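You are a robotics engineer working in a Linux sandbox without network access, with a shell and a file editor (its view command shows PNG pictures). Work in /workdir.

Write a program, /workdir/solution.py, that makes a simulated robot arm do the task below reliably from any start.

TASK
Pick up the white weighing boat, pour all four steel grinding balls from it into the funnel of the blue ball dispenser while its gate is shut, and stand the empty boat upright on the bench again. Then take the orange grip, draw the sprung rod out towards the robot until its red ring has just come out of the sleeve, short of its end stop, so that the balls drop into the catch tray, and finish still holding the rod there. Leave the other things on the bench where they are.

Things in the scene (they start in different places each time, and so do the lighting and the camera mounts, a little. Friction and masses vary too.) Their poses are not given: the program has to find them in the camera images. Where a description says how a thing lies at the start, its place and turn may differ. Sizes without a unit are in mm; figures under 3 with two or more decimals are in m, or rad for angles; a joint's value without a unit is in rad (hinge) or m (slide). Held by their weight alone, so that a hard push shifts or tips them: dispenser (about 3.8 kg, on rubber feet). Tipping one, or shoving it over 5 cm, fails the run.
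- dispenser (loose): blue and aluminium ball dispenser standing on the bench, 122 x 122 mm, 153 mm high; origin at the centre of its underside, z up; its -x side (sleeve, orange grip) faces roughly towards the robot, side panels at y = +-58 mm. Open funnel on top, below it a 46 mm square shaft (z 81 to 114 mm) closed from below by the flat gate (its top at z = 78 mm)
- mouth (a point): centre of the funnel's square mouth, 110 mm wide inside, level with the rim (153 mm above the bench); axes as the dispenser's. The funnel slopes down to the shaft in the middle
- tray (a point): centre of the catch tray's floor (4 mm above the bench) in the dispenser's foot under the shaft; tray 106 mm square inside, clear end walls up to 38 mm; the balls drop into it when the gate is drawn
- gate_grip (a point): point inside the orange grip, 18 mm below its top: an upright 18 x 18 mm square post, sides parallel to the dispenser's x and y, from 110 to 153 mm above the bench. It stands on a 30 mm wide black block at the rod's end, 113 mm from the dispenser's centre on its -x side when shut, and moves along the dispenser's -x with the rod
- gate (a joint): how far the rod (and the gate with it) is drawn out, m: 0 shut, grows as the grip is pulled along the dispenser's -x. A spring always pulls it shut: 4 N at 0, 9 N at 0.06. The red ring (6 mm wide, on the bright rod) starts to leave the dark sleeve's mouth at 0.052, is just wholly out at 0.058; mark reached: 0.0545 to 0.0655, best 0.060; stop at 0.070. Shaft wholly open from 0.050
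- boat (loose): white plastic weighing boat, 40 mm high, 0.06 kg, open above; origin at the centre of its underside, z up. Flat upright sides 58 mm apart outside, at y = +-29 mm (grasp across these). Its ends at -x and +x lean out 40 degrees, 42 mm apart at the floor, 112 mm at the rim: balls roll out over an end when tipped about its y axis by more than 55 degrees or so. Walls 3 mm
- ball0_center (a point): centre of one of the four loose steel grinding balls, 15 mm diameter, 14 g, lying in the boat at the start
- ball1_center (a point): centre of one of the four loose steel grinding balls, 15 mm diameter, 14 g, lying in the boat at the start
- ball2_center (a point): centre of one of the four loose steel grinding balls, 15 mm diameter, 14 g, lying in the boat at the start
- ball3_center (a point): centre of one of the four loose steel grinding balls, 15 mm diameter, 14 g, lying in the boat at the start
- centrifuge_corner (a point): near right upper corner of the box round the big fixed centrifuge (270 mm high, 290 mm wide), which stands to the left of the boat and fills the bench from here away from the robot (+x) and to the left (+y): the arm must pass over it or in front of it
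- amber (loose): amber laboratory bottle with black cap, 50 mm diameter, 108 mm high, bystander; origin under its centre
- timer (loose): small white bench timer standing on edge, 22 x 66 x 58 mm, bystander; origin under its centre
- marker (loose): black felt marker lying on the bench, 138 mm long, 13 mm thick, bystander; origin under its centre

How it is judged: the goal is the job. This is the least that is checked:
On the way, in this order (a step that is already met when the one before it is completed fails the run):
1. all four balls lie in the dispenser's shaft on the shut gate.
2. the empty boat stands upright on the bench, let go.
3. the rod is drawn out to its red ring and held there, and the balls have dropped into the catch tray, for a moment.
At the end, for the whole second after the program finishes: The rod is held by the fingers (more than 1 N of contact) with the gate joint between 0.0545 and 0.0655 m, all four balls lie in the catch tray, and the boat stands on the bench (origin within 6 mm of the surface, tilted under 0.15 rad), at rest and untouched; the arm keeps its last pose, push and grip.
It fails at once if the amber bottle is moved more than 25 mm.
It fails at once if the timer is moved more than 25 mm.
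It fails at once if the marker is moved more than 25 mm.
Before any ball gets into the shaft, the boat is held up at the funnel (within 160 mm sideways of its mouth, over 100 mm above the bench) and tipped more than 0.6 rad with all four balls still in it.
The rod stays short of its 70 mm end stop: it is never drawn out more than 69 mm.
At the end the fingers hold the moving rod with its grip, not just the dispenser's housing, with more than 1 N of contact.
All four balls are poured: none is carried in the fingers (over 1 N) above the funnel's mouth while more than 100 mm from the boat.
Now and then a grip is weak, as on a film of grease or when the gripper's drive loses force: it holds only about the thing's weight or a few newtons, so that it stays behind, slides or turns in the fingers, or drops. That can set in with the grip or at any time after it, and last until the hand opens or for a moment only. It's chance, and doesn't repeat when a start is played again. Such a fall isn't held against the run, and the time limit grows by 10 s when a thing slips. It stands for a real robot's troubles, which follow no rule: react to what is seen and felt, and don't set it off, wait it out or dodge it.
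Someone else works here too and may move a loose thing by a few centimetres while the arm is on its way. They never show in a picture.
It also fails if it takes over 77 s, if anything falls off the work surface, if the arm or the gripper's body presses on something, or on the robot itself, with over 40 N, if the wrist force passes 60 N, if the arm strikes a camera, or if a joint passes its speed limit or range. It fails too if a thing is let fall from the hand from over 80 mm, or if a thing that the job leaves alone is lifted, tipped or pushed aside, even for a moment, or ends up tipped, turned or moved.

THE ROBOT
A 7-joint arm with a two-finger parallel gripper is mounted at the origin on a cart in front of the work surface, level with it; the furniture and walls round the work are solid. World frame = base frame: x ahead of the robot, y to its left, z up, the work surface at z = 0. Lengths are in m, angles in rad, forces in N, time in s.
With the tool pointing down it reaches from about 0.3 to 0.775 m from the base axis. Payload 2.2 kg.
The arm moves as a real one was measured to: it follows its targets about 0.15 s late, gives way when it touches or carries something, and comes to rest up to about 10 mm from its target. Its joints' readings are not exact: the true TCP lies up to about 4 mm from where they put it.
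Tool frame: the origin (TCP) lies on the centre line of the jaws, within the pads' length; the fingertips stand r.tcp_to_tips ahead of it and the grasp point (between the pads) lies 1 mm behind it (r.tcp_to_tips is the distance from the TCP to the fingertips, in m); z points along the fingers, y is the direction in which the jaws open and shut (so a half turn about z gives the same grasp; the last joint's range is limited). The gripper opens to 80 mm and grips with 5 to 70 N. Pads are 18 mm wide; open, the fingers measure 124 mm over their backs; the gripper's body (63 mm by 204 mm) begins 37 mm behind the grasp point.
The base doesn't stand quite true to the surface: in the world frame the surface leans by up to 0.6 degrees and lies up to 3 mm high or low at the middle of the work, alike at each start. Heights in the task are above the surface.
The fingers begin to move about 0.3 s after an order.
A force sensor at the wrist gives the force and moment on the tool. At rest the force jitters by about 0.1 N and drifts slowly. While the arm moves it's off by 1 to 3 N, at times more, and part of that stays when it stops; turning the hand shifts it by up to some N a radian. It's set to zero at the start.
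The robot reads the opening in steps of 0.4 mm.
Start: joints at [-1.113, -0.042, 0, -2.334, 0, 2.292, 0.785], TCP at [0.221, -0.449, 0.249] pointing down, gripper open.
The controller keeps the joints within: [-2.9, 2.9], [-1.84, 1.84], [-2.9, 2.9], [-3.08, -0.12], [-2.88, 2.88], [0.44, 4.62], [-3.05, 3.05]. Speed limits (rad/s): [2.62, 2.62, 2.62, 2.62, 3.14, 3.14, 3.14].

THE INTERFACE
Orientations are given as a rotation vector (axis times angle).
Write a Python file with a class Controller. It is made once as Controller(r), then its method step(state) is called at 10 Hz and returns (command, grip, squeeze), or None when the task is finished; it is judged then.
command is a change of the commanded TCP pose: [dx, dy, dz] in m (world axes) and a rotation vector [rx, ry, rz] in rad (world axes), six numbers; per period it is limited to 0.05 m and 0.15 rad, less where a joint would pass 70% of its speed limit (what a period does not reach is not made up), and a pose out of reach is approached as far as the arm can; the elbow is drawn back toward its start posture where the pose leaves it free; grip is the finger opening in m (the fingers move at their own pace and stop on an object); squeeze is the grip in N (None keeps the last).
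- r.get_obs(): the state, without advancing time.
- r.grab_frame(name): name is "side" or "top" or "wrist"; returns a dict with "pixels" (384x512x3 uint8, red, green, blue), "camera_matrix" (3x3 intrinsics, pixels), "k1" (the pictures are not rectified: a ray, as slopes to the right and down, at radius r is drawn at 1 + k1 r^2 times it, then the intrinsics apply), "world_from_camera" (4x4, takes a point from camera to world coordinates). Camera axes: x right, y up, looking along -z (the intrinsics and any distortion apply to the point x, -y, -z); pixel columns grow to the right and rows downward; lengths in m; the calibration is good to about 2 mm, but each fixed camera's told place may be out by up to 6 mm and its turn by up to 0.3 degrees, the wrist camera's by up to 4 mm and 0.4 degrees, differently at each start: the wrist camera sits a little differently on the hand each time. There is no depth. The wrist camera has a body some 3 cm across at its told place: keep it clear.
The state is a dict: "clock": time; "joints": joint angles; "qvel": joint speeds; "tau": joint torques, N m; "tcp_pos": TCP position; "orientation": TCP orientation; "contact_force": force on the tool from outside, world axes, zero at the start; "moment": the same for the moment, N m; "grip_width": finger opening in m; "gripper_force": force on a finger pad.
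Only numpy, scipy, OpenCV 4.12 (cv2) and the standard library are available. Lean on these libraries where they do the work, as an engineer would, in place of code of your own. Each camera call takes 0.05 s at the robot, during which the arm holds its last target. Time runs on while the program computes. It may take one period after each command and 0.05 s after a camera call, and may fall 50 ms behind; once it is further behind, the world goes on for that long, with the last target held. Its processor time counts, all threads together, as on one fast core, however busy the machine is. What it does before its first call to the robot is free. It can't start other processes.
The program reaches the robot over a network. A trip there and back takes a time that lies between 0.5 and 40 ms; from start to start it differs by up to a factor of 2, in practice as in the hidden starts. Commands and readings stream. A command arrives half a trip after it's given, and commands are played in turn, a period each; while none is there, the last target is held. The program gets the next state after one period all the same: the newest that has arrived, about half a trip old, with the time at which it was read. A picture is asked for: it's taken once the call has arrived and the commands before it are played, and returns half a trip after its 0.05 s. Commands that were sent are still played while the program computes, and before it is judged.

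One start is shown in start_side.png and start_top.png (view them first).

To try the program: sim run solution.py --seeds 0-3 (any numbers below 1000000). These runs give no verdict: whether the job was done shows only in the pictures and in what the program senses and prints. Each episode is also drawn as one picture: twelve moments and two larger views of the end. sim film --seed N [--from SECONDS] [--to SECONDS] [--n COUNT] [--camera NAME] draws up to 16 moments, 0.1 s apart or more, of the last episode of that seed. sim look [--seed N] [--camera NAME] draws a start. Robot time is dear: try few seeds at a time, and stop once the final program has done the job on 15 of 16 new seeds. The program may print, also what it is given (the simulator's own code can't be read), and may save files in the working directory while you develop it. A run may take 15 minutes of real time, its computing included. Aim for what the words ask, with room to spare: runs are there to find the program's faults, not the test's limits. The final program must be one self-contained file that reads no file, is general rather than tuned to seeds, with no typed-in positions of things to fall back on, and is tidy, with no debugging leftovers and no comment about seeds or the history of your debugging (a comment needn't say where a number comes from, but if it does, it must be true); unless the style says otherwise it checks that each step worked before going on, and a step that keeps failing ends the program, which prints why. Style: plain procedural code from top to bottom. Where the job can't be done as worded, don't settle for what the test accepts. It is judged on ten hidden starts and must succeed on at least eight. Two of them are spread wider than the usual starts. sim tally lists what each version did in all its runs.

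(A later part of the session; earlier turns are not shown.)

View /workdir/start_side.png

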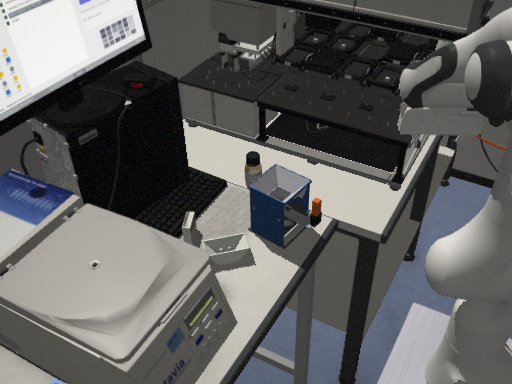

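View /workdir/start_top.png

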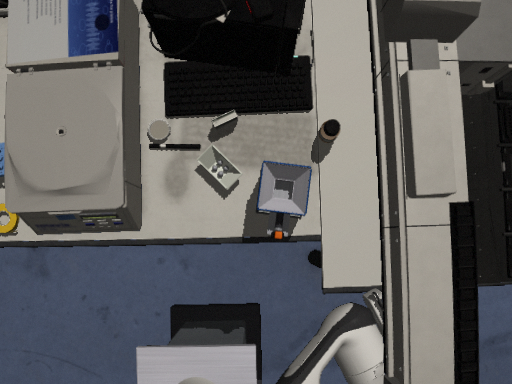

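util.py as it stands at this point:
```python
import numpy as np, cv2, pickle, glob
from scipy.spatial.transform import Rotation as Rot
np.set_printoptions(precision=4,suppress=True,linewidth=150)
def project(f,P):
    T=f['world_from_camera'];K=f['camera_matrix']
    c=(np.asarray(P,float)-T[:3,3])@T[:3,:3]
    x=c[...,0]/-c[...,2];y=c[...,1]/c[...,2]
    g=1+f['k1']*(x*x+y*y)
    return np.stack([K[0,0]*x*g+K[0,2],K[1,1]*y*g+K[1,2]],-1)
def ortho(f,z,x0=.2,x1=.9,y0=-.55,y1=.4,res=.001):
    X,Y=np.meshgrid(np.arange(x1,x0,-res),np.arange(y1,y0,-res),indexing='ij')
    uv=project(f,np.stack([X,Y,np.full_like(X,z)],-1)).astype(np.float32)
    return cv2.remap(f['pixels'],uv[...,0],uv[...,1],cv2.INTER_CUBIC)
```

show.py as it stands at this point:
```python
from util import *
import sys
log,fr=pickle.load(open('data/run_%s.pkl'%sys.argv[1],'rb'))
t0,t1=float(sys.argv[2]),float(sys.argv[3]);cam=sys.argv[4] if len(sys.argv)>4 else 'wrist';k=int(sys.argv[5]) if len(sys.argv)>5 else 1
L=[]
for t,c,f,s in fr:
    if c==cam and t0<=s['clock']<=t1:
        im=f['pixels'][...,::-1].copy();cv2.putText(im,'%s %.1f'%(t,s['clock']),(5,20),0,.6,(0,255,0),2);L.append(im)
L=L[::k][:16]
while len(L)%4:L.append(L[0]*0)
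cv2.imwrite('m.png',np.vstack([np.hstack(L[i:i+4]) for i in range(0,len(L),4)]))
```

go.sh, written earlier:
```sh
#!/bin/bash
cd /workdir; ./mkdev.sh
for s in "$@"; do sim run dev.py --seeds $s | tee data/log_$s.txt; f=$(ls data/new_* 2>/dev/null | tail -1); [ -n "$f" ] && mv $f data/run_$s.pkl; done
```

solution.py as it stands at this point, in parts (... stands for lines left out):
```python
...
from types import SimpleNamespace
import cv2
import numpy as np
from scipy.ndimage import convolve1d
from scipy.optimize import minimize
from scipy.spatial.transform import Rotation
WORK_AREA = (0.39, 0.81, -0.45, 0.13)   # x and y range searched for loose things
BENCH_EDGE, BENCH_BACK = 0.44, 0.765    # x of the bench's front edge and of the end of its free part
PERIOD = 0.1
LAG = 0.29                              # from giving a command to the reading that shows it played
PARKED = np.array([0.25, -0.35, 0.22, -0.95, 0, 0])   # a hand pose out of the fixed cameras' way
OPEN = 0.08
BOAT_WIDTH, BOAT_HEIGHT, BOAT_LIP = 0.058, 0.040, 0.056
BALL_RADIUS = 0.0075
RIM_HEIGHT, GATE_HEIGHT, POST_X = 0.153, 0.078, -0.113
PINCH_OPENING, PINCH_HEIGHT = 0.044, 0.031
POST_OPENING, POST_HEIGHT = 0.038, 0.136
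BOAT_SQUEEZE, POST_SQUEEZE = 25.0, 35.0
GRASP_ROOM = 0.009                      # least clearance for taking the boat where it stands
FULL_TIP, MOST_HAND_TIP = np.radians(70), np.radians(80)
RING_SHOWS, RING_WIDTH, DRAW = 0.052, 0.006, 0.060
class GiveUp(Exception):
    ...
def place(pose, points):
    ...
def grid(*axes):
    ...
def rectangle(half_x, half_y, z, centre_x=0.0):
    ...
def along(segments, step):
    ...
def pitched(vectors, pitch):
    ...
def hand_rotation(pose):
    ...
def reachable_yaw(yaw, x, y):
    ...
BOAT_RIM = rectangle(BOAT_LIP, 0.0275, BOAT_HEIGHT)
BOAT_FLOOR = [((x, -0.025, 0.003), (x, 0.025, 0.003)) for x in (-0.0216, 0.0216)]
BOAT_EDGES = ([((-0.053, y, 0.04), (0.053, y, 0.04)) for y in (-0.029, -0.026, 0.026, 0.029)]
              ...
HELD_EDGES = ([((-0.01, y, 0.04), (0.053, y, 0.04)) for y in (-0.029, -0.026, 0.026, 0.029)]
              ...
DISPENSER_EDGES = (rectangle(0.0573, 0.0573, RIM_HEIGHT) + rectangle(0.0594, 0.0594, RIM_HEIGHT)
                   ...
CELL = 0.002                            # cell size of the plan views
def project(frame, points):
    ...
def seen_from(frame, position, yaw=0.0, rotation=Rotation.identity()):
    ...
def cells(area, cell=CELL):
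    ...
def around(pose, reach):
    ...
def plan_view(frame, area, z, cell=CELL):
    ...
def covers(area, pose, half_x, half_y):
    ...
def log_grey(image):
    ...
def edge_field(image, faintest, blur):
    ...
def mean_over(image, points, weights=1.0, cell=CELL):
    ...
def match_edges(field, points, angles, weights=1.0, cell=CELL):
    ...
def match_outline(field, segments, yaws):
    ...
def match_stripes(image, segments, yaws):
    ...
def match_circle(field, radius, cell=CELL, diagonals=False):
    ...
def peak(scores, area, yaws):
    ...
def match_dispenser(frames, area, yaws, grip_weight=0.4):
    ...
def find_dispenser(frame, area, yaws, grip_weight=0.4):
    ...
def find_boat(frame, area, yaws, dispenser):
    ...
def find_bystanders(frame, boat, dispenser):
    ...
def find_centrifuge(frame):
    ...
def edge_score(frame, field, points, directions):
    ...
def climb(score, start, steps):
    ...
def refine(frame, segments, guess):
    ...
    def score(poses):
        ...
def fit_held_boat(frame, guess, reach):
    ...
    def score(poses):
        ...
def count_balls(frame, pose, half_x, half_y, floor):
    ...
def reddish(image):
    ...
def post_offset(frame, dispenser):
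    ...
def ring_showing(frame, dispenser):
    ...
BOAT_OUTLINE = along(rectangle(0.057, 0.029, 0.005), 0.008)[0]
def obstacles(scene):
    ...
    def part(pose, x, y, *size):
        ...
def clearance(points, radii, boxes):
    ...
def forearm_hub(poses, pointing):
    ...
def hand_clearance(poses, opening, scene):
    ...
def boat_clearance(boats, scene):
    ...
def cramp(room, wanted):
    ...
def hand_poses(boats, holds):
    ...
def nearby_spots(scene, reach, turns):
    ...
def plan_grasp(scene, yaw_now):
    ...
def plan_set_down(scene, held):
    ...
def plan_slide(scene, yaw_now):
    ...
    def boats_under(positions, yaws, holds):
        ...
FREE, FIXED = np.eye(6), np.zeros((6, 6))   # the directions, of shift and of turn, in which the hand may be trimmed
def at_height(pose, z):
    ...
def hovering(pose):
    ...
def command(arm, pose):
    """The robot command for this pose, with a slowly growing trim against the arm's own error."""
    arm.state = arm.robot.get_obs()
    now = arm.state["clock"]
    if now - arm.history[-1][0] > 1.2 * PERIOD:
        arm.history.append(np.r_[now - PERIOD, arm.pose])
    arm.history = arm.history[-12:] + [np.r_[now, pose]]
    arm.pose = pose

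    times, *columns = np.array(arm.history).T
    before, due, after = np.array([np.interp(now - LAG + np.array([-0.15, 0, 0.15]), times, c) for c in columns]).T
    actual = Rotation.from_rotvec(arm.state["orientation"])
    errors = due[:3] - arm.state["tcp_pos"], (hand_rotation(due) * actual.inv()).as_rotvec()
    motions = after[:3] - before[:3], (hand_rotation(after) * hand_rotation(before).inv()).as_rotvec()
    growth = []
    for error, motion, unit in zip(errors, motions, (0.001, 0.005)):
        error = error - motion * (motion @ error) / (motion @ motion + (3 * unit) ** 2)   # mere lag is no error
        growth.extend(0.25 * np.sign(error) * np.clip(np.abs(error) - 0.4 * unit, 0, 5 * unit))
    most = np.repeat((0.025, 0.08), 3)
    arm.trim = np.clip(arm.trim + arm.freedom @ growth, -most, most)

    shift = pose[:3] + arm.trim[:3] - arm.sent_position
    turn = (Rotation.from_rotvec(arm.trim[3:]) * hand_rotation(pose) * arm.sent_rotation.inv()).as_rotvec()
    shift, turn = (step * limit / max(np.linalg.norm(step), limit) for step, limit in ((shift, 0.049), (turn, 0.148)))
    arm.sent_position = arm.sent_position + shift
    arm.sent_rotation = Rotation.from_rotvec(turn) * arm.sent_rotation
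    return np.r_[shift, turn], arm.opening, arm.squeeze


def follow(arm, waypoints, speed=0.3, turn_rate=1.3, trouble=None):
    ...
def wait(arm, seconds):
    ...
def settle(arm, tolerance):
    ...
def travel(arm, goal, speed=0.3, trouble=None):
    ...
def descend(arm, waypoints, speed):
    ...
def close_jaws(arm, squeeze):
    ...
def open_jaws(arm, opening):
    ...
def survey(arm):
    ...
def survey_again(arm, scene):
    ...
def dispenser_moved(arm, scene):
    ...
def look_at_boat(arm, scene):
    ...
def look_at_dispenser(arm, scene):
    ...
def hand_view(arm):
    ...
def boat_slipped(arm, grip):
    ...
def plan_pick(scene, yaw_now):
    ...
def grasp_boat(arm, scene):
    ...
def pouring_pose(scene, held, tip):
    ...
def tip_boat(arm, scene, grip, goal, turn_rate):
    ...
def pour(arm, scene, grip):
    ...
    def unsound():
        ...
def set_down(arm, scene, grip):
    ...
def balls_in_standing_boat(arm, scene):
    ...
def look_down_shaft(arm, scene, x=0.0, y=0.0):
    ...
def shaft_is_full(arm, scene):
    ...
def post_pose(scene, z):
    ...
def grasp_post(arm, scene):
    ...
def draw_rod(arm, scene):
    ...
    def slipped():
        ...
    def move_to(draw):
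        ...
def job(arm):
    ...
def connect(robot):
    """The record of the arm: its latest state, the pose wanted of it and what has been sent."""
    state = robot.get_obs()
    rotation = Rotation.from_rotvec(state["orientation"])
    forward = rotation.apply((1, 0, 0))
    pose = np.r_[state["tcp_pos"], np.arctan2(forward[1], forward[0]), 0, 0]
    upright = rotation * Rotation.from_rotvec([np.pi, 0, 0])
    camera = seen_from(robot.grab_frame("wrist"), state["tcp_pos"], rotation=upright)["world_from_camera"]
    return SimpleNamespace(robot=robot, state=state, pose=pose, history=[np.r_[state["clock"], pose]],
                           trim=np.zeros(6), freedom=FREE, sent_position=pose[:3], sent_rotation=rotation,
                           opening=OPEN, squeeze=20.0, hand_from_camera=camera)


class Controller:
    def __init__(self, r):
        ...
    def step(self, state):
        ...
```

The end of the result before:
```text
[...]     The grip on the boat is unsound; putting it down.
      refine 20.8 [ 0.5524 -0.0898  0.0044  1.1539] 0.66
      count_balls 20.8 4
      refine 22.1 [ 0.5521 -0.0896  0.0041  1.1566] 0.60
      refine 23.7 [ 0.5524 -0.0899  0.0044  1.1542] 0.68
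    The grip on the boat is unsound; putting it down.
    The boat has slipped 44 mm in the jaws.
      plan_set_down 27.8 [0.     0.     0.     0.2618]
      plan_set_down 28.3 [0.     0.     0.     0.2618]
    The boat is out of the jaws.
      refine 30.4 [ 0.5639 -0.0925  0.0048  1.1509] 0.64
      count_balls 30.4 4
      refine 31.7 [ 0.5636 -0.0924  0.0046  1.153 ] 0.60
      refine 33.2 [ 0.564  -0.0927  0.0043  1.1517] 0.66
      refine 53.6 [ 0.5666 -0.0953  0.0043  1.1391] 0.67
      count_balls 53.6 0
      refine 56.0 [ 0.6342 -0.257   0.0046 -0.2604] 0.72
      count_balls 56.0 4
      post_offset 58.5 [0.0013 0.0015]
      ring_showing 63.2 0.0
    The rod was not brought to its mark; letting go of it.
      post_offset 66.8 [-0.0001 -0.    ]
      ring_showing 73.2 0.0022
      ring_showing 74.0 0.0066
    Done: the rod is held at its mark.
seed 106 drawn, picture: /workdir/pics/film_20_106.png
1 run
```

```bash
cd /workdir; python - <<'E'
from util import *
log,fr=pickle.load(open('data/run_inj.pkl','rb'))
for st,p,tr,o in log:
    t=st['clock']
    if 17.3<t<19.5 or 26.2<t<30 or 61<t<65 or 68<t<74: print('%.1f'%t,p[:5],st['tcp_pos'].round(4),(tr[:3]*1e3).round(1),st['contact_force'].round(1),round(st['grip_width'],4),round(st['gripper_force'],1))
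E
python show.py inj 26 31
```

View /workdir/m.png

```text
17.4 [ 0.552  -0.0894  0.0304  1.1527  0.    ] [ 0.5551 -0.0895  0.0295] [ 7.7 -1.  -1.2] [-0.8 -1.5 -0.1] 0.0578 25.0
17.6 [ 0.552  -0.0894  0.0304  1.1527  0.0032] [ 0.5551 -0.0895  0.0295] [ 7.  -1.  -1.5] [-0.9 -1.6 -0.2] 0.0578 1.8
17.7 [ 0.552  -0.0894  0.0304  1.1527  0.008 ] [ 0.5551 -0.0895  0.0296] [ 6.3 -1.  -1.6] [-0.6 -1.6  0.1] 0.0578 1.7
17.8 [ 0.552  -0.0894  0.0304  1.1527  0.0128] [ 0.5551 -0.0895  0.0296] [ 5.6 -1.  -1.6] [-1.2 -1.4  0.3] 0.0578 1.7
17.9 [ 0.552  -0.0894  0.0304  1.1527  0.0176] [ 0.5551 -0.0895  0.0296] [ 4.9 -1.  -1.5] [-0.8 -1.3  0.1] 0.0578 1.7
18.0 [ 0.552  -0.0894  0.0304  1.1527  0.0208] [ 0.5551 -0.0895  0.0295] [ 4.2 -1.  -1.4] [-0.9 -1.4 -0.3] 0.0578 1.7
18.1 [ 0.552  -0.0894  0.0299  1.1527  0.0208] [ 0.5551 -0.0895  0.0295] [ 3.6 -1.  -1.3] [-1.  -1.4 -0. ] 0.0578 1.7
18.3 [ 0.552  -0.0894  0.0292  1.1527  0.0208] [ 0.5551 -0.0896  0.0295] [ 2.9 -1.  -1.2] [-0.8 -1.2  0.1] 0.0578 1.7
18.4 [ 0.552  -0.0894  0.0285  1.1527  0.0208] [ 0.5549 -0.0899  0.0295] [ 2.2 -1.  -1.1] [-0.5 -1.6  0. ] 0.0578 1.7
18.5 [ 0.552  -0.0894  0.0277  1.1527  0.0208] [ 0.5544 -0.0904  0.0292] [ 1.7 -0.9 -1.1] [ 0.  -1.8  0.2] 0.0578 1.7
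18.6 [ 0.552  -0.0894  0.0273  1.1527  0.0208] [ 0.5536 -0.0911  0.0287] [ 1.4 -0.5 -1.1] [-0.6 -1.9  0.4] 0.0578 1.7
18.7 [ 0.552  -0.0894  0.0273  1.1527  0.0208] [ 0.5527 -0.0918  0.0282] [ 1.3 -0.  -1.1] [-0.5 -1.8 -0.1] 0.0578 1.7
18.8 [ 0.552  -0.0894  0.0273  1.1527  0.0208] [ 0.552  -0.0922  0.0278] [ 1.3  0.6 -1.1] [-0.1 -1.4  0.3] 0.0578 1.7
18.9 [ 0.552  -0.0894  0.0273  1.1527  0.0208] [ 0.5518 -0.0919  0.0276] [ 1.3  1.1 -1.1] [-0.4 -2.1  0. ] 0.0578 1.7
19.0 [ 0.552  -0.0894  0.0273  1.1527  0.0208] [ 0.5517 -0.0914  0.0275] [ 1.3  1.5 -1.1] [-0.6 -2.3  0.4] 0.0578 1.7
19.1 [ 0.552  -0.0894  0.0273  1.1527  0.0208] [ 0.5517 -0.0908  0.0274] [ 1.3  1.5 -1.1] [-0.8 -2.   0.2] 0.0578 1.7
19.2 [ 0.552  -0.0894  0.0273  1.1527  0.0208] [ 0.5518 -0.0903  0.0274] [ 1.3  1.5 -1.1] [-0.4 -1.9  0.2] 0.0578 1.7
19.3 [ 0.552  -0.0894  0.0273  1.1527  0.0208] [ 0.5518 -0.0901  0.0273] [ 1.3  1.5 -1.1] [-0.7 -2.   0. ] 0.0578 1.7
19.4 [ 0.552  -0.0894  0.0273  1.1527  0.0208] [ 0.5518 -0.0901  0.0273] [ 1.3  1.5 -1.1] [-0.4 -1.8  0.2] 0.0578 1.7
19.5 [ 0.552  -0.0894  0.0273  1.1527  0.0208] [ 0.5517 -0.0899  0.0273] [ 1.3  1.5 -1.1] [-0.4 -1.7  0.1] 0.0635 0.0
26.2 [ 0.5524 -0.0899  0.0274  1.1542  0.    ] [ 0.5549 -0.0904  0.0299] [ 4.9 -1.1 -2.9] [-1.1 -1.8  0.2] 0.0801 0.0
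26.3 [ 0.5524 -0.0899  0.0274  1.1542  0.    ] [ 0.5544 -0.0904  0.029 ] [ 4.9 -1.1 -2.9] [-0.9 -1.6  0.2] 0.0801 0.0
26.4 [ 0.5524 -0.0899  0.0274  1.1542  0.    ] [ 0.554  -0.0904  0.0282] [ 4.9 -1.1 -2.9] [-1.1 -1.4  0.5] 0.0801 0.0
26.5 [ 0.5524 -0.0899  0.0274  1.1542  0.    ] [ 0.5537 -0.0905  0.0278] [ 4.9 -1.1 -2.9] [-0.8 -1.8  0.1] 0.0801 0.0
26.6 [ 0.5524 -0.0899  0.0274  1.1542  0.    ] [ 0.5537 -0.0905  0.0278] [ 4.9 -1.1 -2.9] [-1.  -1.7  0.2] 0.0801 0.0
26.7 [ 0.5524 -0.0899  0.0274  1.1542  0.    ] [ 0.5538 -0.0905  0.0278] [ 4.9 -1.1 -2.9] [-0.6 -1.5 -0. ] 0.0745 0.0
26.8 [ 0.5524 -0.0899  0.0274  1.1542  0.    ] [ 0.5538 -0.0905  0.0278] [ 4.9 -1.1 -2.9] [-1.  -1.7  0.2] 0.065 0.0
26.9 [ 0.5524 -0.0899  0.0274  1.1542  0.    ] [ 0.5537 -0.0905  0.0277] [ 4.9 -1.1 -2.9] [-0.7 -1.6 -0. ] 0.0578 25.0
27.0 [ 0.5524 -0.0899  0.0304  1.1542  0.    ] [ 0.5537 -0.0905  0.0277] [ 4.7 -1.1 -2.9] [-1.1 -1.5  0.1] 0.0578 25.0
27.2 [ 0.5524 -0.0899  0.0381  1.1542  0.    ] [ 0.5537 -0.0905  0.0277] [ 4.4 -1.  -2.9] [-0.9 -1.8  0. ] 0.0578 25.0
27.3 [ 0.5524 -0.0899  0.0504  1.1542  0.    ] [ 0.5538 -0.0905  0.0277] [ 4.2 -1.  -2.9] [-1.1 -1.4  0.3] 0.0578 25.0
27.4 [ 0.5524 -0.0899  0.0674  1.1542  0.    ] [ 0.5543 -0.0906  0.0282] [ 3.5 -0.9 -2.9] [-1.  -1.9 -1.7] 0.0578 25.0
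27.6 [ 0.5524 -0.0899  0.0658  1.1542  0.0013] [ 0.5596 -0.0915  0.0381] [ 2.3 -0.5 -2.9] [-0.5 -2.   0. ] 0.059 0.0
27.7 [ 0.5524 -0.0899  0.0635  1.1542  0.0033] [ 0.5636 -0.0922  0.049 ] [ 1.  -0.1 -2.9] [-0.1 -2.4 -0.8] 0.0593 0.1
27.8 [ 0.5524 -0.0899  0.0666  1.1542  0.0033] [ 0.5637 -0.0923  0.0591] [ 0.4  0.1 -1.8] [-0.  -1.5  1.7] 0.0593 0.0
28.3 [ 0.5524 -0.0899  0.0666  1.1542  0.0033] [ 0.5556 -0.091   0.0586] [ 0.4  0.1 -1.8] [-0.4 -1.7  0.2] 0.0155 0.0
28.4 [ 0.5524 -0.0899  0.0666  1.1542  0.0033] [ 0.5557 -0.091   0.0588] [ 0.4  0.1 -1.8] [-0.5 -1.6 -0.4] 0.0057 0.0
28.5 [ 0.5524 -0.0899  0.0666  1.1542  0.0033] [ 0.5561 -0.091   0.0596] [ 0.4  0.1 -1.8] [-0.4 -1.8  0.1] 0.0008 0.0
28.6 [ 0.5524 -0.0899  0.0666  1.1542  0.0033] [ 0.5563 -0.0911  0.0603] [ 0.4  0.1 -1.8] [-0.8 -2.   0.3] 0.0004 0.0
28.7 [ 0.5524 -0.0899  0.0666  1.1542  0.0033] [ 0.5563 -0.0911  0.0604] [ 0.4  0.1 -1.8] [-0.9 -1.8 -0.1] 0.006 0.0
28.8 [ 0.5524 -0.0899  0.0666  1.1542  0.0033] [ 0.5563 -0.0911  0.0604] [ 0.4  0.1 -1.8] [-0.4 -1.8  0.2] 0.0155 0.0
28.9 [ 0.5524 -0.0899  0.0666  1.1542  0.0033] [ 0.5562 -0.0911  0.0604] [ 0.4  0.1 -1.8] [-1.  -2.   0.3] 0.0253 0.0
29.0 [ 0.5524 -0.0899  0.0666  1.1542  0.0033] [ 0.5562 -0.0911  0.0604] [ 0.4  0.1 -1.8] [-0.6 -1.8  0.1] 0.0352 0.0
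29.1 [ 0.5524 -0.0899  0.0666  1.1542  0.0033] [ 0.5562 -0.0911  0.0604] [ 0.4  0.1 -1.8] [-0.6 -2.   0.6] 0.0454 0.0
29.2 [ 0.5524 -0.0899  0.0666  1.1542  0.0033] [ 0.5562 -0.091   0.0604] [ 0.4  0.1 -1.8] [-0.6 -1.9  0.3] 0.0552 0.0
29.3 [ 0.5524 -0.0899  0.0666  1.1542  0.0033] [ 0.5563 -0.0911  0.0604] [ 0.4  0.1 -1.8] [-0.8 -1.6  0.1] 0.0654 0.0
29.4 [ 0.5524 -0.0899  0.0666  1.1542  0.0033] [ 0.5562 -0.0911  0.0604] [ 0.4  0.1 -1.8] [-0.9 -1.9  0.1] 0.0752 0.0
29.5 [ 0.5524 -0.0899  0.0697  1.1542  0.0033] [ 0.5562 -0.0911  0.0603] [-0.5  0.3 -0.5] [-0.8 -1.8  0.4] 0.0794 0.0
29.6 [ 0.5524 -0.0899  0.0774  1.1542  0.0033] [ 0.5562 -0.0911  0.0604] [-1.3  0.5  0.5] [-0.4 -1.8  0.1] 0.0798 0.0
29.7 [ 0.5524 -0.0899  0.0897  1.1542  0.0033] [ 0.556  -0.091   0.0612] [-2.1  0.7  0.6] [-0.9 -1.4 -0.2] 0.0801 0.0
29.8 [ 0.5524 -0.0899  0.1066  1.1542  0.0033] [ 0.5561 -0.0911  0.0658] [-3.   0.9  0.6] [ 0.2 -1.5 -1. ] 0.0801 0.0
29.9 [ 0.5524 -0.0899  0.1256  1.1542  0.0033] [ 0.5567 -0.0913  0.0757] [-3.9  1.1  0.6] [ 0.9 -2.1 -1.9] 0.0801 0.0
30.0 [ 0.5524 -0.0899  0.141   1.1542  0.0033] [ 0.5575 -0.0916  0.0909] [-5.1  1.5  0.6] [-0.9 -0.9 -0.4] 0.0801 0.0
61.0 [ 0.5234 -0.2256  0.1406  1.3104  0.    ] [ 0.5229 -0.2255  0.1408] [ 4.6 -2.8 -2.4] [-0.7 -1.7 -0. ] 0.0382 0.0
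61.1 [ 0.5234 -0.2256  0.1406  1.3104  0.    ] [ 0.5229 -0.2256  0.1408] [ 4.6 -2.8 -2.4] [-0.4 -1.7  0.3] 0.0382 0.0
61.2 [ 0.5234 -0.2256  0.1406  1.3104  0.    ] [ 0.5229 -0.2256  0.1408] [ 4.6 -2.8 -2.4] [-0.6 -1.7  0.3] 0.0325 0.0
61.3 [ 0.5234 -0.2256  0.1406  1.3104  0.    ] [ 0.5229 -0.2256  0.1408] [ 4.6 -2.8 -2.4] [-0.6 -1.7  0.3] 0.0231 0.0
61.4 [ 0.5234 -0.2256  0.1406  1.3104  0.    ] [ 0.5248 -0.2261  0.1407] [ 4.6 -2.8 -2.4] [ 3.1 -2.1 -0.6] 0.0178 35.1
61.5 [ 0.5229 -0.2255  0.1406  1.3104  0.    ] [ 0.5252 -0.2263  0.1407] [ 4.3 -2.8 -2.4] [-1.6 -0.6  2.8] 0.0178 35.1
61.6 [ 0.5216 -0.2251  0.1406  1.3104  0.    ] [ 0.5251 -0.2263  0.1407] [ 3.9 -2.7 -2.4] [-1.4 -0.7  2.9] 0.0178 35.1
61.7 [ 0.5195 -0.2246  0.1406  1.3104  0.    ] [ 0.5251 -0.2263  0.1407] [ 3.7 -2.6 -2.4] [-1.6 -0.8  2.9] 0.0178 35.1
61.8 [ 0.5166 -0.2238  0.1406  1.3104  0.    ] [ 0.5251 -0.2263  0.1407] [ 3.5 -2.6 -2.4] [-1.1 -0.6  3.3] 0.0178 35.1
61.9 [ 0.5132 -0.2229  0.1406  1.3104  0.    ] [ 0.525  -0.2262  0.1406] [ 3.4 -2.5 -2.4] [ 0.2 -0.6  4. ] 0.0178 35.1
62.0 [ 0.5098 -0.222   0.1406  1.3104  0.    ] [ 0.5249 -0.2262  0.1405] [ 3.3 -2.5 -2.4] [ 1.4 -1.   5. ] 0.0178 35.0
62.1 [ 0.5065 -0.2211  0.1406  1.3104  0.    ] [ 0.5247 -0.2262  0.1404] [ 3.3 -2.5 -2.4] [ 3.8 -1.3  4.4] 0.0178 35.0
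62.2 [ 0.5031 -0.2202  0.1406  1.3104  0.    ] [ 0.5238 -0.226   0.1403] [ 3.2 -2.5 -2.4] [ 4.5 -1.5  5.4] 0.0178 35.1
62.3 [ 0.4997 -0.2193  0.1406  1.3104  0.    ] [ 0.5214 -0.2253  0.1403] [ 3.1 -2.4 -2.4] [ 3.7 -1.8  5.1] 0.0178 35.1
62.4 [ 0.4963 -0.2184  0.1406  1.3104  0.    ] [ 0.5182 -0.2244  0.1403] [ 2.9 -2.4 -2.4] [ 4.8 -1.7  4.8] 0.0178 35.1
62.5 [ 0.4929 -0.2175  0.1406  1.3104  0.    ] [ 0.5149 -0.2235  0.1403] [ 2.8 -2.4 -2.4] [ 4.4 -2.3  4.7] 0.0178 35.1
62.6 [ 0.4896 -0.2166  0.1406  1.3104  0.    ] [ 0.5116 -0.2226  0.1403] [ 2.7 -2.3 -2.4] [ 4.5 -2.6  4.3] 0.0178 35.1
62.7 [ 0.4862 -0.2157  0.1406  1.3104  0.    ] [ 0.5083 -0.2217  0.1402] [ 2.6 -2.3 -2.4] [ 5.6 -2.5  4.7] 0.0178 35.1
62.8 [ 0.4828 -0.2148  0.1406  1.3104  0.    ] [ 0.5051 -0.2209  0.1402] [ 2.5 -2.3 -2.4] [ 6.4 -2.2  4.2] 0.0178 35.1
62.9 [ 0.4794 -0.2139  0.1406  1.3104  0.    ] [ 0.5019 -0.22    0.1402] [ 2.4 -2.2 -2.4] [ 6.6 -2.3  3.7] 0.0178 35.1
63.0 [ 0.4763 -0.2131  0.1406  1.3104  0.    ] [ 0.4987 -0.2191  0.1401] [ 2.2 -2.2 -2.4] [ 7.1 -2.1  3.8] 0.0178 35.1
63.1 [ 0.4739 -0.2124  0.1406  1.3104  0.    ] [ 0.4955 -0.2182  0.14  ] [ 2.1 -2.2 -2.4] [ 6.5 -2.7  4.1] 0.0178 35.1
63.2 [ 0.4748 -0.2127  0.1406  1.3104  0.    ] [ 0.4926 -0.2175  0.14  ] [ 1.8 -2.1 -2.4] [ 5.4 -1.7  4.6] 0.0234 3.1
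63.4 [ 0.477  -0.2133  0.1406  1.3104  0.    ] [ 0.4877 -0.2163  0.1398] [ 1.  -1.9 -2.4] [ 4.9 -2.3  3.1] 0.0378 3.0
63.5 [ 0.4806 -0.2142  0.1406  1.3104  0.    ] [ 0.4867 -0.216   0.1398] [-0.4 -1.5 -2.4] [ 5.2 -2.2  2.7] 0.0397 2.9
63.6 [ 0.4855 -0.2155  0.1406  1.3104  0.    ] [ 0.4868 -0.216   0.1398] [-1.  -1.4 -2.4] [ 5.3 -2.   2.2] 0.0401 2.9
63.7 [ 0.4913 -0.2171  0.1406  1.3104  0.    ] [ 0.4869 -0.216   0.1399] [-1.1 -1.3 -2.4] [ 5.2 -2.3  1.4] 0.0401 2.9
63.8 [ 0.4971 -0.2186  0.1406  1.3104  0.    ] [ 0.4873 -0.2161  0.1401] [-1.1 -1.3 -2.4] [ 5.9 -3.4 -2.9] 0.0348 3.5
63.9 [ 0.5029 -0.2202  0.1406  1.3104  0.    ] [ 0.489  -0.2166  0.1402] [-1.1 -1.3 -2.4] [ 5.7 -2.9 -4.2] 0.0253 3.5
64.0 [ 0.5086 -0.2217  0.1406  1.3104  0.    ] [ 0.4935 -0.2178  0.1402] [-1.1 -1.3 -2.4] [ 5.4 -3.4 -1.5] 0.0178 35.1
64.1 [ 0.5133 -0.2229  0.1406  1.3104  0.    ] [ 0.499  -0.2193  0.1402] [-1.1 -1.3 -2.4] [ 4.6 -2.3 -2.1] 0.0178 35.3
64.2 [ 0.5167 -0.2238  0.1406  1.3104  0.    ] [ 0.5048 -0.2209  0.1402] [-1.1 -1.3 -2.4] [ 4.3 -2.2 -1.1] 0.0178 35.6
64.3 [ 0.5187 -0.2244  0.1406  1.3104  0.    ] [ 0.5101 -0.2223  0.1402] [-1.1 -1.3 -2.4] [ 4.4 -2.4 -0.5] 0.0181 35.8
64.4 [ 0.5195 -0.2246  0.1406  1.3104  0.    ] [ 0.5141 -0.2235  0.1402] [-1.1 -1.3 -2.4] [ 3.  -1.6 -0.1] 0.0181 35.8
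64.5 [ 0.5195 -0.2246  0.1406  1.3104  0.    ] [ 0.5171 -0.2243  0.1402] [-1.1 -1.3 -2.4] [ 3.9 -2.3  0.9] 0.0181 35.7
64.6 [ 0.5195 -0.2246  0.1406  1.3104  0.    ] [ 0.5189 -0.2248  0.1402] [-1.1 -1.3 -2.4] [ 4.1 -1.6  0.5] 0.0181 35.7
64.7 [ 0.5195 -0.2246  0.1406  1.3104  0.    ] [ 0.5196 -0.225   0.1403] [-1.1 -1.3 -2.4] [ 4.1 -1.9  0.5] 0.0178 35.7
64.8 [ 0.5195 -0.2246  0.1406  1.3104  0.    ] [ 0.5197 -0.225   0.1402] [-1.1 -1.3 -2.4] [ 3.6 -1.5  0.4] 0.0178 35.6
64.9 [ 0.5195 -0.2246  0.1406  1.3104  0.    ] [ 0.5197 -0.225   0.1402] [-1.1 -1.3 -2.4] [ 2.9 -2.3 -1. ] 0.0234 1.8
65.0 [ 0.5195 -0.2246  0.1406  1.3104  0.    ] [ 0.5195 -0.2251  0.14  ] [-1.1 -1.3 -2.4] [-0.4 -1.5  0.1] 0.0329 0.0
68.1 [ 0.5233 -0.2256  0.1431  1.3104  0.    ] [ 0.5225 -0.2249  0.1597] [4.8 1.5 3.6] [-0.1 -2.4 -0.1] 0.0382 0.0
68.2 [ 0.5233 -0.2256  0.1413  1.3104  0.    ] [ 0.5231 -0.2251  0.1543] [4.8 1.4 3.6] [-1.3 -2.   0.6] 0.0382 0.0
68.3 [ 0.5233 -0.2256  0.1406  1.3104  0.    ] [ 0.5235 -0.2252  0.1502] [4.8 1.4 3.6] [-0.3 -1.5 -0. ] 0.0382 0.0
68.4 [ 0.5233 -0.2256  0.1406  1.3104  0.    ] [ 0.5238 -0.2254  0.1475] [4.7 1.4 3.6] [-0.8 -1.5 -0.3] 0.0382 0.0
68.5 [ 0.5233 -0.2256  0.1406  1.3104  0.    ] [ 0.5241 -0.2255  0.1465] [4.6 1.4 3.1] [-1.1 -1.8 -0.3] 0.0382 0.0
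68.6 [ 0.5233 -0.2256  0.1406  1.3104  0.    ] [ 0.5243 -0.2255  0.1465] [4.5 1.4 2. ] [-0.5 -1.7  0.2] 0.0382 0.0
68.7 [ 0.5233 -0.2256  0.1406  1.3104  0.    ] [ 0.5243 -0.2255  0.1465] [4.3 1.4 0.8] [-0.3 -1.9  0.1] 0.0382 0.0
68.8 [ 0.5233 -0.2256  0.1406  1.3104  0.    ] [ 0.5241 -0.2254  0.1461] [ 4.2  1.4 -0.5] [-0.6 -1.8  0.4] 0.0382 0.0
68.9 [ 0.5233 -0.2256  0.1406  1.3104  0.    ] [ 0.5237 -0.2253  0.1453] [ 4.2  1.4 -1.5] [-1.  -1.6 -0. ] 0.0382 0.0
69.0 [ 0.5233 -0.2256  0.1406  1.3104  0.    ] [ 0.5235 -0.2252  0.1439] [ 4.2  1.4 -2.3] [-0.6 -1.6  0.5] 0.0382 0.0
69.1 [ 0.5233 -0.2256  0.1406  1.3104  0.    ] [ 0.5234 -0.2251  0.1426] [ 4.2  1.4 -2.6] [-0.6 -1.4  0.2] 0.0382 0.0
69.2 [ 0.5233 -0.2256  0.1406  1.3104  0.    ] [ 0.5234 -0.2251  0.1415] [ 4.2  1.4 -2.6] [-0.6 -1.5  0.3] 0.0382 0.0
69.3 [ 0.5233 -0.2256  0.1406  1.3104  0.    ] [ 0.5235 -0.2251  0.1409] [ 4.2  1.4 -2.6] [-0.9 -1.6  0.3] 0.0382 0.0
69.4 [ 0.5233 -0.2256  0.1406  1.3104  0.    ] [ 0.5235 -0.2252  0.1407] [ 4.2  1.4 -2.6] [-0.5 -1.9  0.5] 0.0382 0.0
69.5 [ 0.5233 -0.2256  0.1406  1.3104  0.    ] [ 0.5236 -0.2252  0.1407] [ 4.2  1.4 -2.6] [-0.6 -1.7  0.2] 0.0382 0.0
69.6 [ 0.5233 -0.2256  0.1406  1.3104  0.    ] [ 0.5236 -0.2252  0.1407] [ 4.2  1.4 -2.6] [-0.9 -1.8  0.3] 0.0325 0.0
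69.7 [ 0.5233 -0.2256  0.1406  1.3104  0.    ] [ 0.5236 -0.2252  0.1407] [ 4.2  1.4 -2.6] [-0.8 -1.5  0.3] 0.0231 0.0
69.8 [ 0.5233 -0.2256  0.1406  1.3104  0.    ] [ 0.5248 -0.2255  0.1406] [ 4.2  1.4 -2.6] [ 2.9 -2.4  0. ] 0.0178 35.1
69.9 [ 0.5227 -0.2255  0.1406  1.3104  0.    ] [ 0.525  -0.2256  0.1406] [ 3.9  1.4 -2.6] [ 2.9 -2.4 -0.5] 0.0178 35.1
70.0 [ 0.5214 -0.2251  0.1406  1.3104  0.    ] [ 0.525  -0.2256  0.1406] [ 3.6  1.5 -2.6] [ 2.8 -2.5 -0.5] 0.0178 35.1
70.1 [ 0.5194 -0.2246  0.1406  1.3104  0.    ] [ 0.525  -0.2256  0.1406] [ 3.3  1.6 -2.6] [ 3.  -2.7 -0.4] 0.0178 35.1
70.2 [ 0.5165 -0.2238  0.1406  1.3104  0.    ] [ 0.525  -0.2256  0.1406] [ 3.1  1.6 -2.6] [ 3.3 -2.6 -0.4] 0.0178 35.1
70.3 [ 0.5131 -0.2229  0.1406  1.3104  0.    ] [ 0.5249 -0.2256  0.1405] [ 3.   1.7 -2.6] [ 3.5 -2.8  1.5] 0.0178 35.1
70.4 [ 0.5097 -0.222   0.1406  1.3104  0.    ] [ 0.5248 -0.2255  0.1403] [ 2.9  1.7 -2.6] [ 2.7 -2.9  4.9] 0.0178 35.1
70.5 [ 0.5063 -0.2211  0.1406  1.3104  0.    ] [ 0.5245 -0.2254  0.1402] [ 2.8  1.7 -2.6] [ 4.  -3.3  5.3] 0.0178 35.1
70.6 [ 0.503  -0.2202  0.1406  1.3104  0.    ] [ 0.5228 -0.2249  0.1402] [ 2.6  1.8 -2.6] [ 4.  -3.5  5.7] 0.0178 35.1
70.7 [ 0.4996 -0.2193  0.1406  1.3104  0.    ] [ 0.5198 -0.2241  0.1402] [ 2.5  1.8 -2.6] [ 4.2 -3.9  5. ] 0.0178 35.1
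70.8 [ 0.4962 -0.2184  0.1406  1.3104  0.    ] [ 0.5165 -0.2232  0.1402] [ 2.4  1.8 -2.6] [ 4.5 -4.5  4.5] 0.0178 35.1
70.9 [ 0.4928 -0.2175  0.1406  1.3104  0.    ] [ 0.5132 -0.2223  0.1401] [ 2.3  1.9 -2.6] [ 4.8 -3.7  5. ] 0.0178 35.1
71.0 [ 0.4894 -0.2166  0.1406  1.3104  0.    ] [ 0.5099 -0.2214  0.1401] [ 2.1  1.9 -2.6] [ 5.1 -4.3  5. ] 0.0178 35.2
71.1 [ 0.4861 -0.2157  0.1406  1.3104  0.    ] [ 0.5067 -0.2205  0.1401] [ 2.   1.9 -2.6] [ 4.6 -4.2  4.3] 0.0178 35.2
71.2 [ 0.4827 -0.2148  0.1406  1.3104  0.    ] [ 0.5035 -0.2196  0.14  ] [ 1.9  2.  -2.6] [ 5.7 -4.9  4.3] 0.0178 35.2
71.3 [ 0.4793 -0.2139  0.1406  1.3104  0.    ] [ 0.5002 -0.2187  0.1399] [ 1.7  2.  -2.6] [ 6.  -4.6  4.5] 0.0178 35.1
71.4 [ 0.4762 -0.2131  0.1406  1.3104  0.    ] [ 0.4971 -0.2178  0.1398] [ 1.6  2.1 -2.6] [ 5.7 -4.3  4. ] 0.0178 35.1
71.5 [ 0.4738 -0.2124  0.1406  1.3104  0.    ] [ 0.4939 -0.217   0.1396] [ 1.4  2.1 -2.6] [ 6.1 -4.9  4.3] 0.0178 35.1
71.6 [ 0.4722 -0.212   0.1406  1.3104  0.    ] [ 0.4908 -0.2162  0.1395] [ 1.2  2.1 -2.6] [ 6.  -4.5  3.1] 0.0178 35.1
71.7 [ 0.4713 -0.2118  0.1406  1.3104  0.    ] [ 0.488  -0.2154  0.1394] [ 1.   2.2 -2.6] [ 6.8 -4.8  3.2] 0.0178 35.1
71.8 [ 0.4711 -0.2117  0.1406  1.3104  0.    ] [ 0.4857 -0.2147  0.1393] [ 0.4  2.4 -2.6] [ 7.  -4.8  2.6] 0.0178 35.1
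71.9 [ 0.4711 -0.2117  0.1406  1.3104  0.    ] [ 0.484  -0.2143  0.1392] [-0.6  2.6 -2.6] [ 6.  -4.9  2.4] 0.0178 35.1
72.0 [ 0.4711 -0.2117  0.1406  1.3104  0.    ] [ 0.483  -0.214   0.1391] [-1.8  3.  -2.6] [ 6.5 -5.   3. ] 0.0178 35.1
72.1 [ 0.4711 -0.2117  0.1406  1.3104  0.    ] [ 0.4822 -0.2138  0.1391] [-3.1  3.3 -2.6] [ 6.8 -5.   3.1] 0.0178 35.1
72.2 [ 0.4711 -0.2117  0.1406  1.3104  0.    ] [ 0.4816 -0.2136  0.1392] [-4.4  3.6 -2.6] [ 6.6 -4.5  3.4] 0.0178 35.1
72.3 [ 0.4711 -0.2117  0.1406  1.3104  0.    ] [ 0.4805 -0.2133  0.1392] [-5.6  4.  -2.6] [ 6.6 -5.1  3.4] 0.0178 35.1
72.4 [ 0.4711 -0.2117  0.1406  1.3104  0.    ] [ 0.4793 -0.213   0.1391] [-6.8  4.3 -2.6] [ 7.  -4.8  2.9] 0.0178 35.1
72.5 [ 0.4711 -0.2117  0.1406  1.3104  0.    ] [ 0.4782 -0.2126  0.1391] [-8.   4.6 -2.6] [ 6.7 -5.1  2.3] 0.0178 35.1
72.6 [ 0.4711 -0.2117  0.1406  1.3104  0.    ] [ 0.477  -0.2123  0.139 ] [-9.2  4.9 -2.6] [ 6.8 -4.9  2.9] 0.0178 35.1
72.7 [ 0.4711 -0.2117  0.1406  1.3104  0.    ] [ 0.4759 -0.212   0.139 ] [-10.2   5.2  -2.6] [ 6.7 -5.   2.4] 0.0178 35.1
72.8 [ 0.4711 -0.2117  0.1406  1.3104  0.    ] [ 0.4749 -0.2118  0.1389] [-11.    5.4  -2.6] [ 7.3 -5.   2.1] 0.0178 35.1
72.9 [ 0.4711 -0.2117  0.1406  1.3104  0.    ] [ 0.4738 -0.2115  0.1389] [-11.6   5.6  -2.6] [ 6.7 -4.9  2.2] 0.0178 35.1
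73.0 [ 0.4711 -0.2117  0.1406  1.3104  0.    ] [ 0.4729 -0.2112  0.1389] [-11.9   5.6  -2.6] [ 7.2 -5.2  2.2] 0.0178 35.1
73.1 [ 0.4711 -0.2117  0.1406  1.3104  0.    ] [ 0.4722 -0.211   0.1388] [-12.    5.7  -2.6] [ 7.2 -4.9  2.1] 0.0178 35.1
73.2 [ 0.4706 -0.2116  0.1406  1.3104  0.    ] [ 0.4717 -0.2109  0.1388] [-12.    5.7  -2.6] [ 7.3 -5.3  2. ] 0.0178 35.1
73.3 [ 0.4693 -0.2113  0.1406  1.3104  0.    ] [ 0.4713 -0.2108  0.1388] [-12.    5.7  -2.6] [ 7.2 -5.3  2.2] 0.0178 35.1
73.4 [ 0.4679 -0.2109  0.1406  1.3104  0.    ] [ 0.4712 -0.2107  0.1387] [-12.    5.7  -2.6] [ 7.5 -4.8  1.8] 0.0178 35.0
73.5 [ 0.4665 -0.2105  0.1406  1.3104  0.    ] [ 0.4707 -0.2106  0.1387] [-11.9   5.6  -2.6] [ 7.7 -5.5  1.9] 0.0178 35.0
73.6 [ 0.4653 -0.2102  0.1406  1.3104  0.    ] [ 0.4697 -0.2104  0.1386] [-11.9   5.6  -2.6] [ 7.8 -5.9  1.4] 0.0178 35.0
73.7 [ 0.4649 -0.2101  0.1406  1.3104  0.    ] [ 0.4685 -0.21    0.1386] [-11.9   5.6  -2.6] [ 7.4 -5.1  2.1] 0.0178 35.0
73.8 [ 0.4649 -0.2101  0.1406  1.3104  0.    ] [ 0.4672 -0.2097  0.1385] [-11.8   5.6  -2.6] [ 7.4 -4.8  1.5] 0.0178 35.0
73.9 [ 0.4649 -0.2101  0.1406  1.3104  0.    ] [ 0.4662 -0.2094  0.1385] [-11.9   5.6  -2.6] [ 8.  -5.2  1.5] 0.0178 35.0
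```

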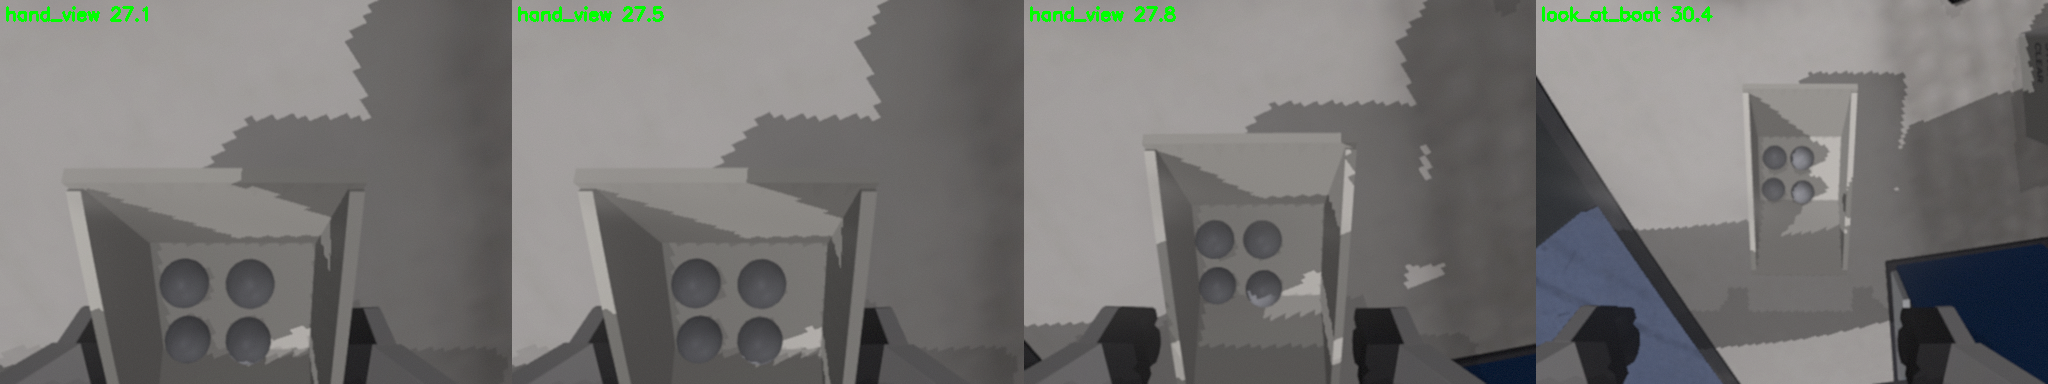

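```bash
cd /workdir; cat > t15.py <<'E'
from util import *
import sys
X=[];Y=[];E=[]
for p in (sys.argv[1:] or sorted(glob.glob('data/run_10[0-9].pkl'))):
    log,fr=pickle.load(open(p,'rb'))
    P=np.array([l[1][:3] for l in log]);A=np.array([l[0]['tcp_pos'] for l in log]);T=np.array([l[2][:3] for l in log])
    for i in range(8,len(log)-3):
        if np.ptp(P[i-6:i+1,:2],axis=0).max()<.002 and A[i,2]<.17 and log[i][0]['grip_width']>.02 and P[i,0]>0 and log[i][3]!=.038:
            r=np.r_[P[i,:2],0]/np.hypot(*P[i,:2]);vz=(A[i+1,2]-A[i-1,2])/(log[i+1][0]['clock']-log[i-1][0]['clock'])
            X.append(vz);Y.append((A[i]-P[i]-T[i-2])@r*1e3);E.append([(A[i]-P[i])@r*1e3,(A[i]-P[i])@[-r[1],r[0],0]*1e3])
X,Y,E=map(np.array,(X,Y,E))
b=[-.3,-.15,-.08,-.04,-.01,.01,.04,.08,.15,.3]
for a,c in zip(b,b[1:]):
    m=(X>=a)&(X<c);print(a,c,m.sum(),'raw radial %.1f +- %.1f | error %.1f max %.1f tangential max %.1f'%(Y[m].mean(),Y[m].std(),E[m,0].mean(),np.abs(E[m,0]).max(),np.abs(E[m,1]).max()))
E
python t15.py
```

```text
-0.3 -0.15 22 raw radial -8.5 +- 1.0 | error -5.9 max 9.7 tangential max 5.9
-0.15 -0.08 118 raw radial -8.5 +- 1.7 | error -3.0 max 8.1 tangential max 3.2
-0.08 -0.04 75 raw radial -7.8 +- 1.8 | error -0.8 max 6.7 tangential max 1.8
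-0.04 -0.01 96 raw radial -6.5 +- 1.8 | error 0.7 max 3.8 tangential max 1.5
-0.01 0.01 344 raw radial -4.7 +- 2.1 | error 1.3 max 5.5 tangential max 1.5
0.01 0.04 33 raw radial 1.1 +- 4.4 | error 2.3 max 5.4 tangential max 1.8
0.04 0.08 18 raw radial 2.0 +- 3.3 | error 2.9 max 7.4 tangential max 1.4
0.08 0.15 37 raw radial 5.4 +- 2.9 | error 7.4 max 13.0 tangential max 2.4
0.15 0.3 89 raw radial 10.3 +- 1.8 | error 10.8 max 16.2 tangential max 3.1
```

```bash
cd /workdir; python - <<'E'
s=open('solution.py').read()
def rep(a,b):
    global s
    assert a in s,a
    s=s.replace(a,b)
rep('''    arm.pose = pose

    times''','''    step, arm.pose = pose - arm.pose, pose

    times''')
rep('''    shift = pose[:3] + arm.trim[:3] - arm.sent_position
''','''    # The hand strays outward while it rises and inward while it sinks: steer against that.
    arm.rising = np.clip(arm.rising * np.exp(-np.hypot(*step[:2]) / 0.04) + step[2] / 0.02, -1, 1)
    steer = -0.007 * arm.rising * np.r_[pose[:2], 0] / np.hypot(*pose[:2])

    shift = pose[:3] + arm.trim[:3] + steer - arm.sent_position
''')
rep("shift, turn = (step * limit / max(np.linalg.norm(step), limit) for step, limit in","shift, turn = (part * limit / max(np.linalg.norm(part), limit) for part, limit in")
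rep("trim=np.zeros(6), freedom=FREE, sent_position=pose[:3], sent_rotation=rotation,\n                           opening","trim=np.zeros(6), freedom=FREE, rising=0.0, sent_position=pose[:3], sent_rotation=rotation,\n                           opening")
open('solution.py','w').write(s)
E
./go.sh 110 111 112 113; python t15.py data/run_11[0-3].pkl
```

```text
seed 110: ran (39.63 s, 2.22 s of it while the program computed)
  peaks (forces smoothed over 0.04 s; joint_speed as a share of its limit): {'wrist_N': 9.26, 'joint_speed': 0.54}
  printed:
      refine 3.8 [ 0.4689 -0.0412  0.005  -0.1269] 0.65
      refine 5.4 [ 0.4686 -0.0417  0.0046 -0.127 ] 0.74
      refine 26.1 [ 0.4674 -0.0416  0.0047 -0.1271] 0.74
      count_balls 26.1 0
      refine 28.1 [ 0.6604 -0.2095  0.0051 -0.2793] 0.68
      count_balls 28.1 4
      post_offset 30.8 [ 0.0028 -0.0014]
      ring_showing 36.9 0.0026
      ring_showing 37.7 0.0068
    Done: the rod is held at its mark.
seed 110 drawn, picture: /workdir/pics/film_21_110.png
1 run
seed 111: ran (37.93 s, 2.28 s of it while the program computed)
  peaks (forces smoothed over 0.04 s; joint_speed as a share of its limit): {'wrist_N': 9.43, 'joint_speed': 0.6}
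  printed:
      refine 3.9 [ 0.5229 -0.0515  0.0009 -0.9714] 0.62
      refine 5.5 [ 0.5224 -0.0515  0.0019 -0.9661] 0.69
      refine 24.9 [ 0.5212 -0.0514  0.0016 -0.9624] 0.69
      count_balls 24.9 0
      refine 26.9 [ 0.5191 -0.2145  0.0034 -0.0294] 0.68
      count_balls 26.9 4
      post_offset 29.3 [0.0018 0.0007]
      ring_showing 35.2 0.0028
      ring_showing 36.0 0.0068
    Done: the rod is held at its mark.
seed 111 drawn, picture: /workdir/pics/film_22_111.png
1 run
seed 112: ran (52.8 s, 3.02 s of it while the program computed)
  peaks (forces smoothed over 0.04 s; joint_speed as a share of its limit): {'wrist_N': 9.26, 'joint_speed': 0.55}
  printed:
      plan_slide 2.0 [0.022  0.0275 0.031  2.3562 0.    ] [ 0.      0.02    0.     -0.7854] 0.0148
      refine 5.0 [ 0.4733 -0.0146  0.0032 -0.1817] 0.57
      plan_slide 5.0 [0.022  0.0275 0.031  2.3562 0.    ] [ 0.      0.      0.     -1.0472] 0.0135
      refine 6.7 [ 0.4733 -0.0146  0.0037 -0.1838] 0.61
      refine 13.9 [ 0.4749 -0.0166  0.0048 -1.2094] 0.58
      refine 15.5 [ 0.4757 -0.0173  0.0028 -1.2099] 0.61
      refine 37.6 [ 0.4775 -0.0157  0.003   1.9398] 0.67
      count_balls 37.6 0
      refine 40.8 [ 0.5345 -0.1677  0.0038 -0.3862] 0.71
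      count_balls 40.8 4
      post_offset 43.3 [0.0037 0.0034]
      ring_showing 49.4 0.0
      ring_showing 50.1 0.0038
      ring_showing 50.8 0.0066
    Done: the rod is held at its mark.
seed 112 drawn, picture: /workdir/pics/film_23_112.png
1 run
seed 113: ran (48.98 s, 3.08 s of it while the program computed)
  peaks (forces smoothed over 0.04 s; joint_speed as a share of its limit): {'wrist_N': 9.43, 'joint_speed': 0.56}
  printed:
      plan_slide 2.1 [ 0.     -0.0275  0.031   0.      0.34  ] [ 0.   -0.08  0.    0.  ] 0.0169
      refine 4.4 [0.5896 0.0369 0.0011 0.3003] 0.53
      plan_slide 4.4 [ 0.     -0.0275  0.031   0.      0.34  ] [ 0.   -0.08  0.    0.  ] 0.0174
      refine 6.1 [0.5896 0.0375 0.0016 0.3003] 0.63
      refine 14.3 [ 0.5886 -0.0445  0.0015  0.3025] 0.58
      refine 15.8 [ 0.5886 -0.0441  0.0016  0.3014] 0.65
      refine 35.6 [ 0.5886 -0.0454  0.0015  0.3021] 0.68
      count_balls 35.6 0
      refine 37.6 [ 0.5933 -0.2873  0.0041 -0.0622] 0.71
      count_balls 37.6 4
      post_offset 40.1 [-0.0021  0.0059]
      ring_showing 46.3 0.0026
      ring_showing 47.0 0.0064
    Done: the rod is held at its mark.
seed 113 drawn, picture: /workdir/pics/film_24_113.png
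1 run
-0.3 -0.15 11 raw radial -0.1 +- 0.8 | error 0.3 max 5.5 tangential max 6.1
-0.15 -0.08 60 raw radial -1.4 +- 1.7 | error -2.8 max 5.5 tangential max 2.0
-0.08 -0.04 40 raw radial 0.4 +- 2.4 | error -0.3 max 5.2 tangential max 1.2
-0.04 -0.01 51 raw radial 1.5 +- 2.6 | error 1.4 max 5.0 tangential max 1.3
-0.01 0.01 193 raw radial 2.3 +- 2.0 | error 1.4 max 7.9 tangential max 1.5
0.01 0.04 18 raw radial 0.0 +- 3.4 | error -2.2 max 7.8 tangential max 2.3
0.04 0.08 11 raw radial 0.9 +- 4.4 | error -0.8 max 6.2 tangential max 1.2
0.08 0.15 17 raw radial 2.0 +- 3.0 | error 0.1 max 5.0 tangential max 2.9
0.15 0.3 50 raw radial 3.5 +- 2.2 | error 0.5 max 6.0 tangential max 2.9
```

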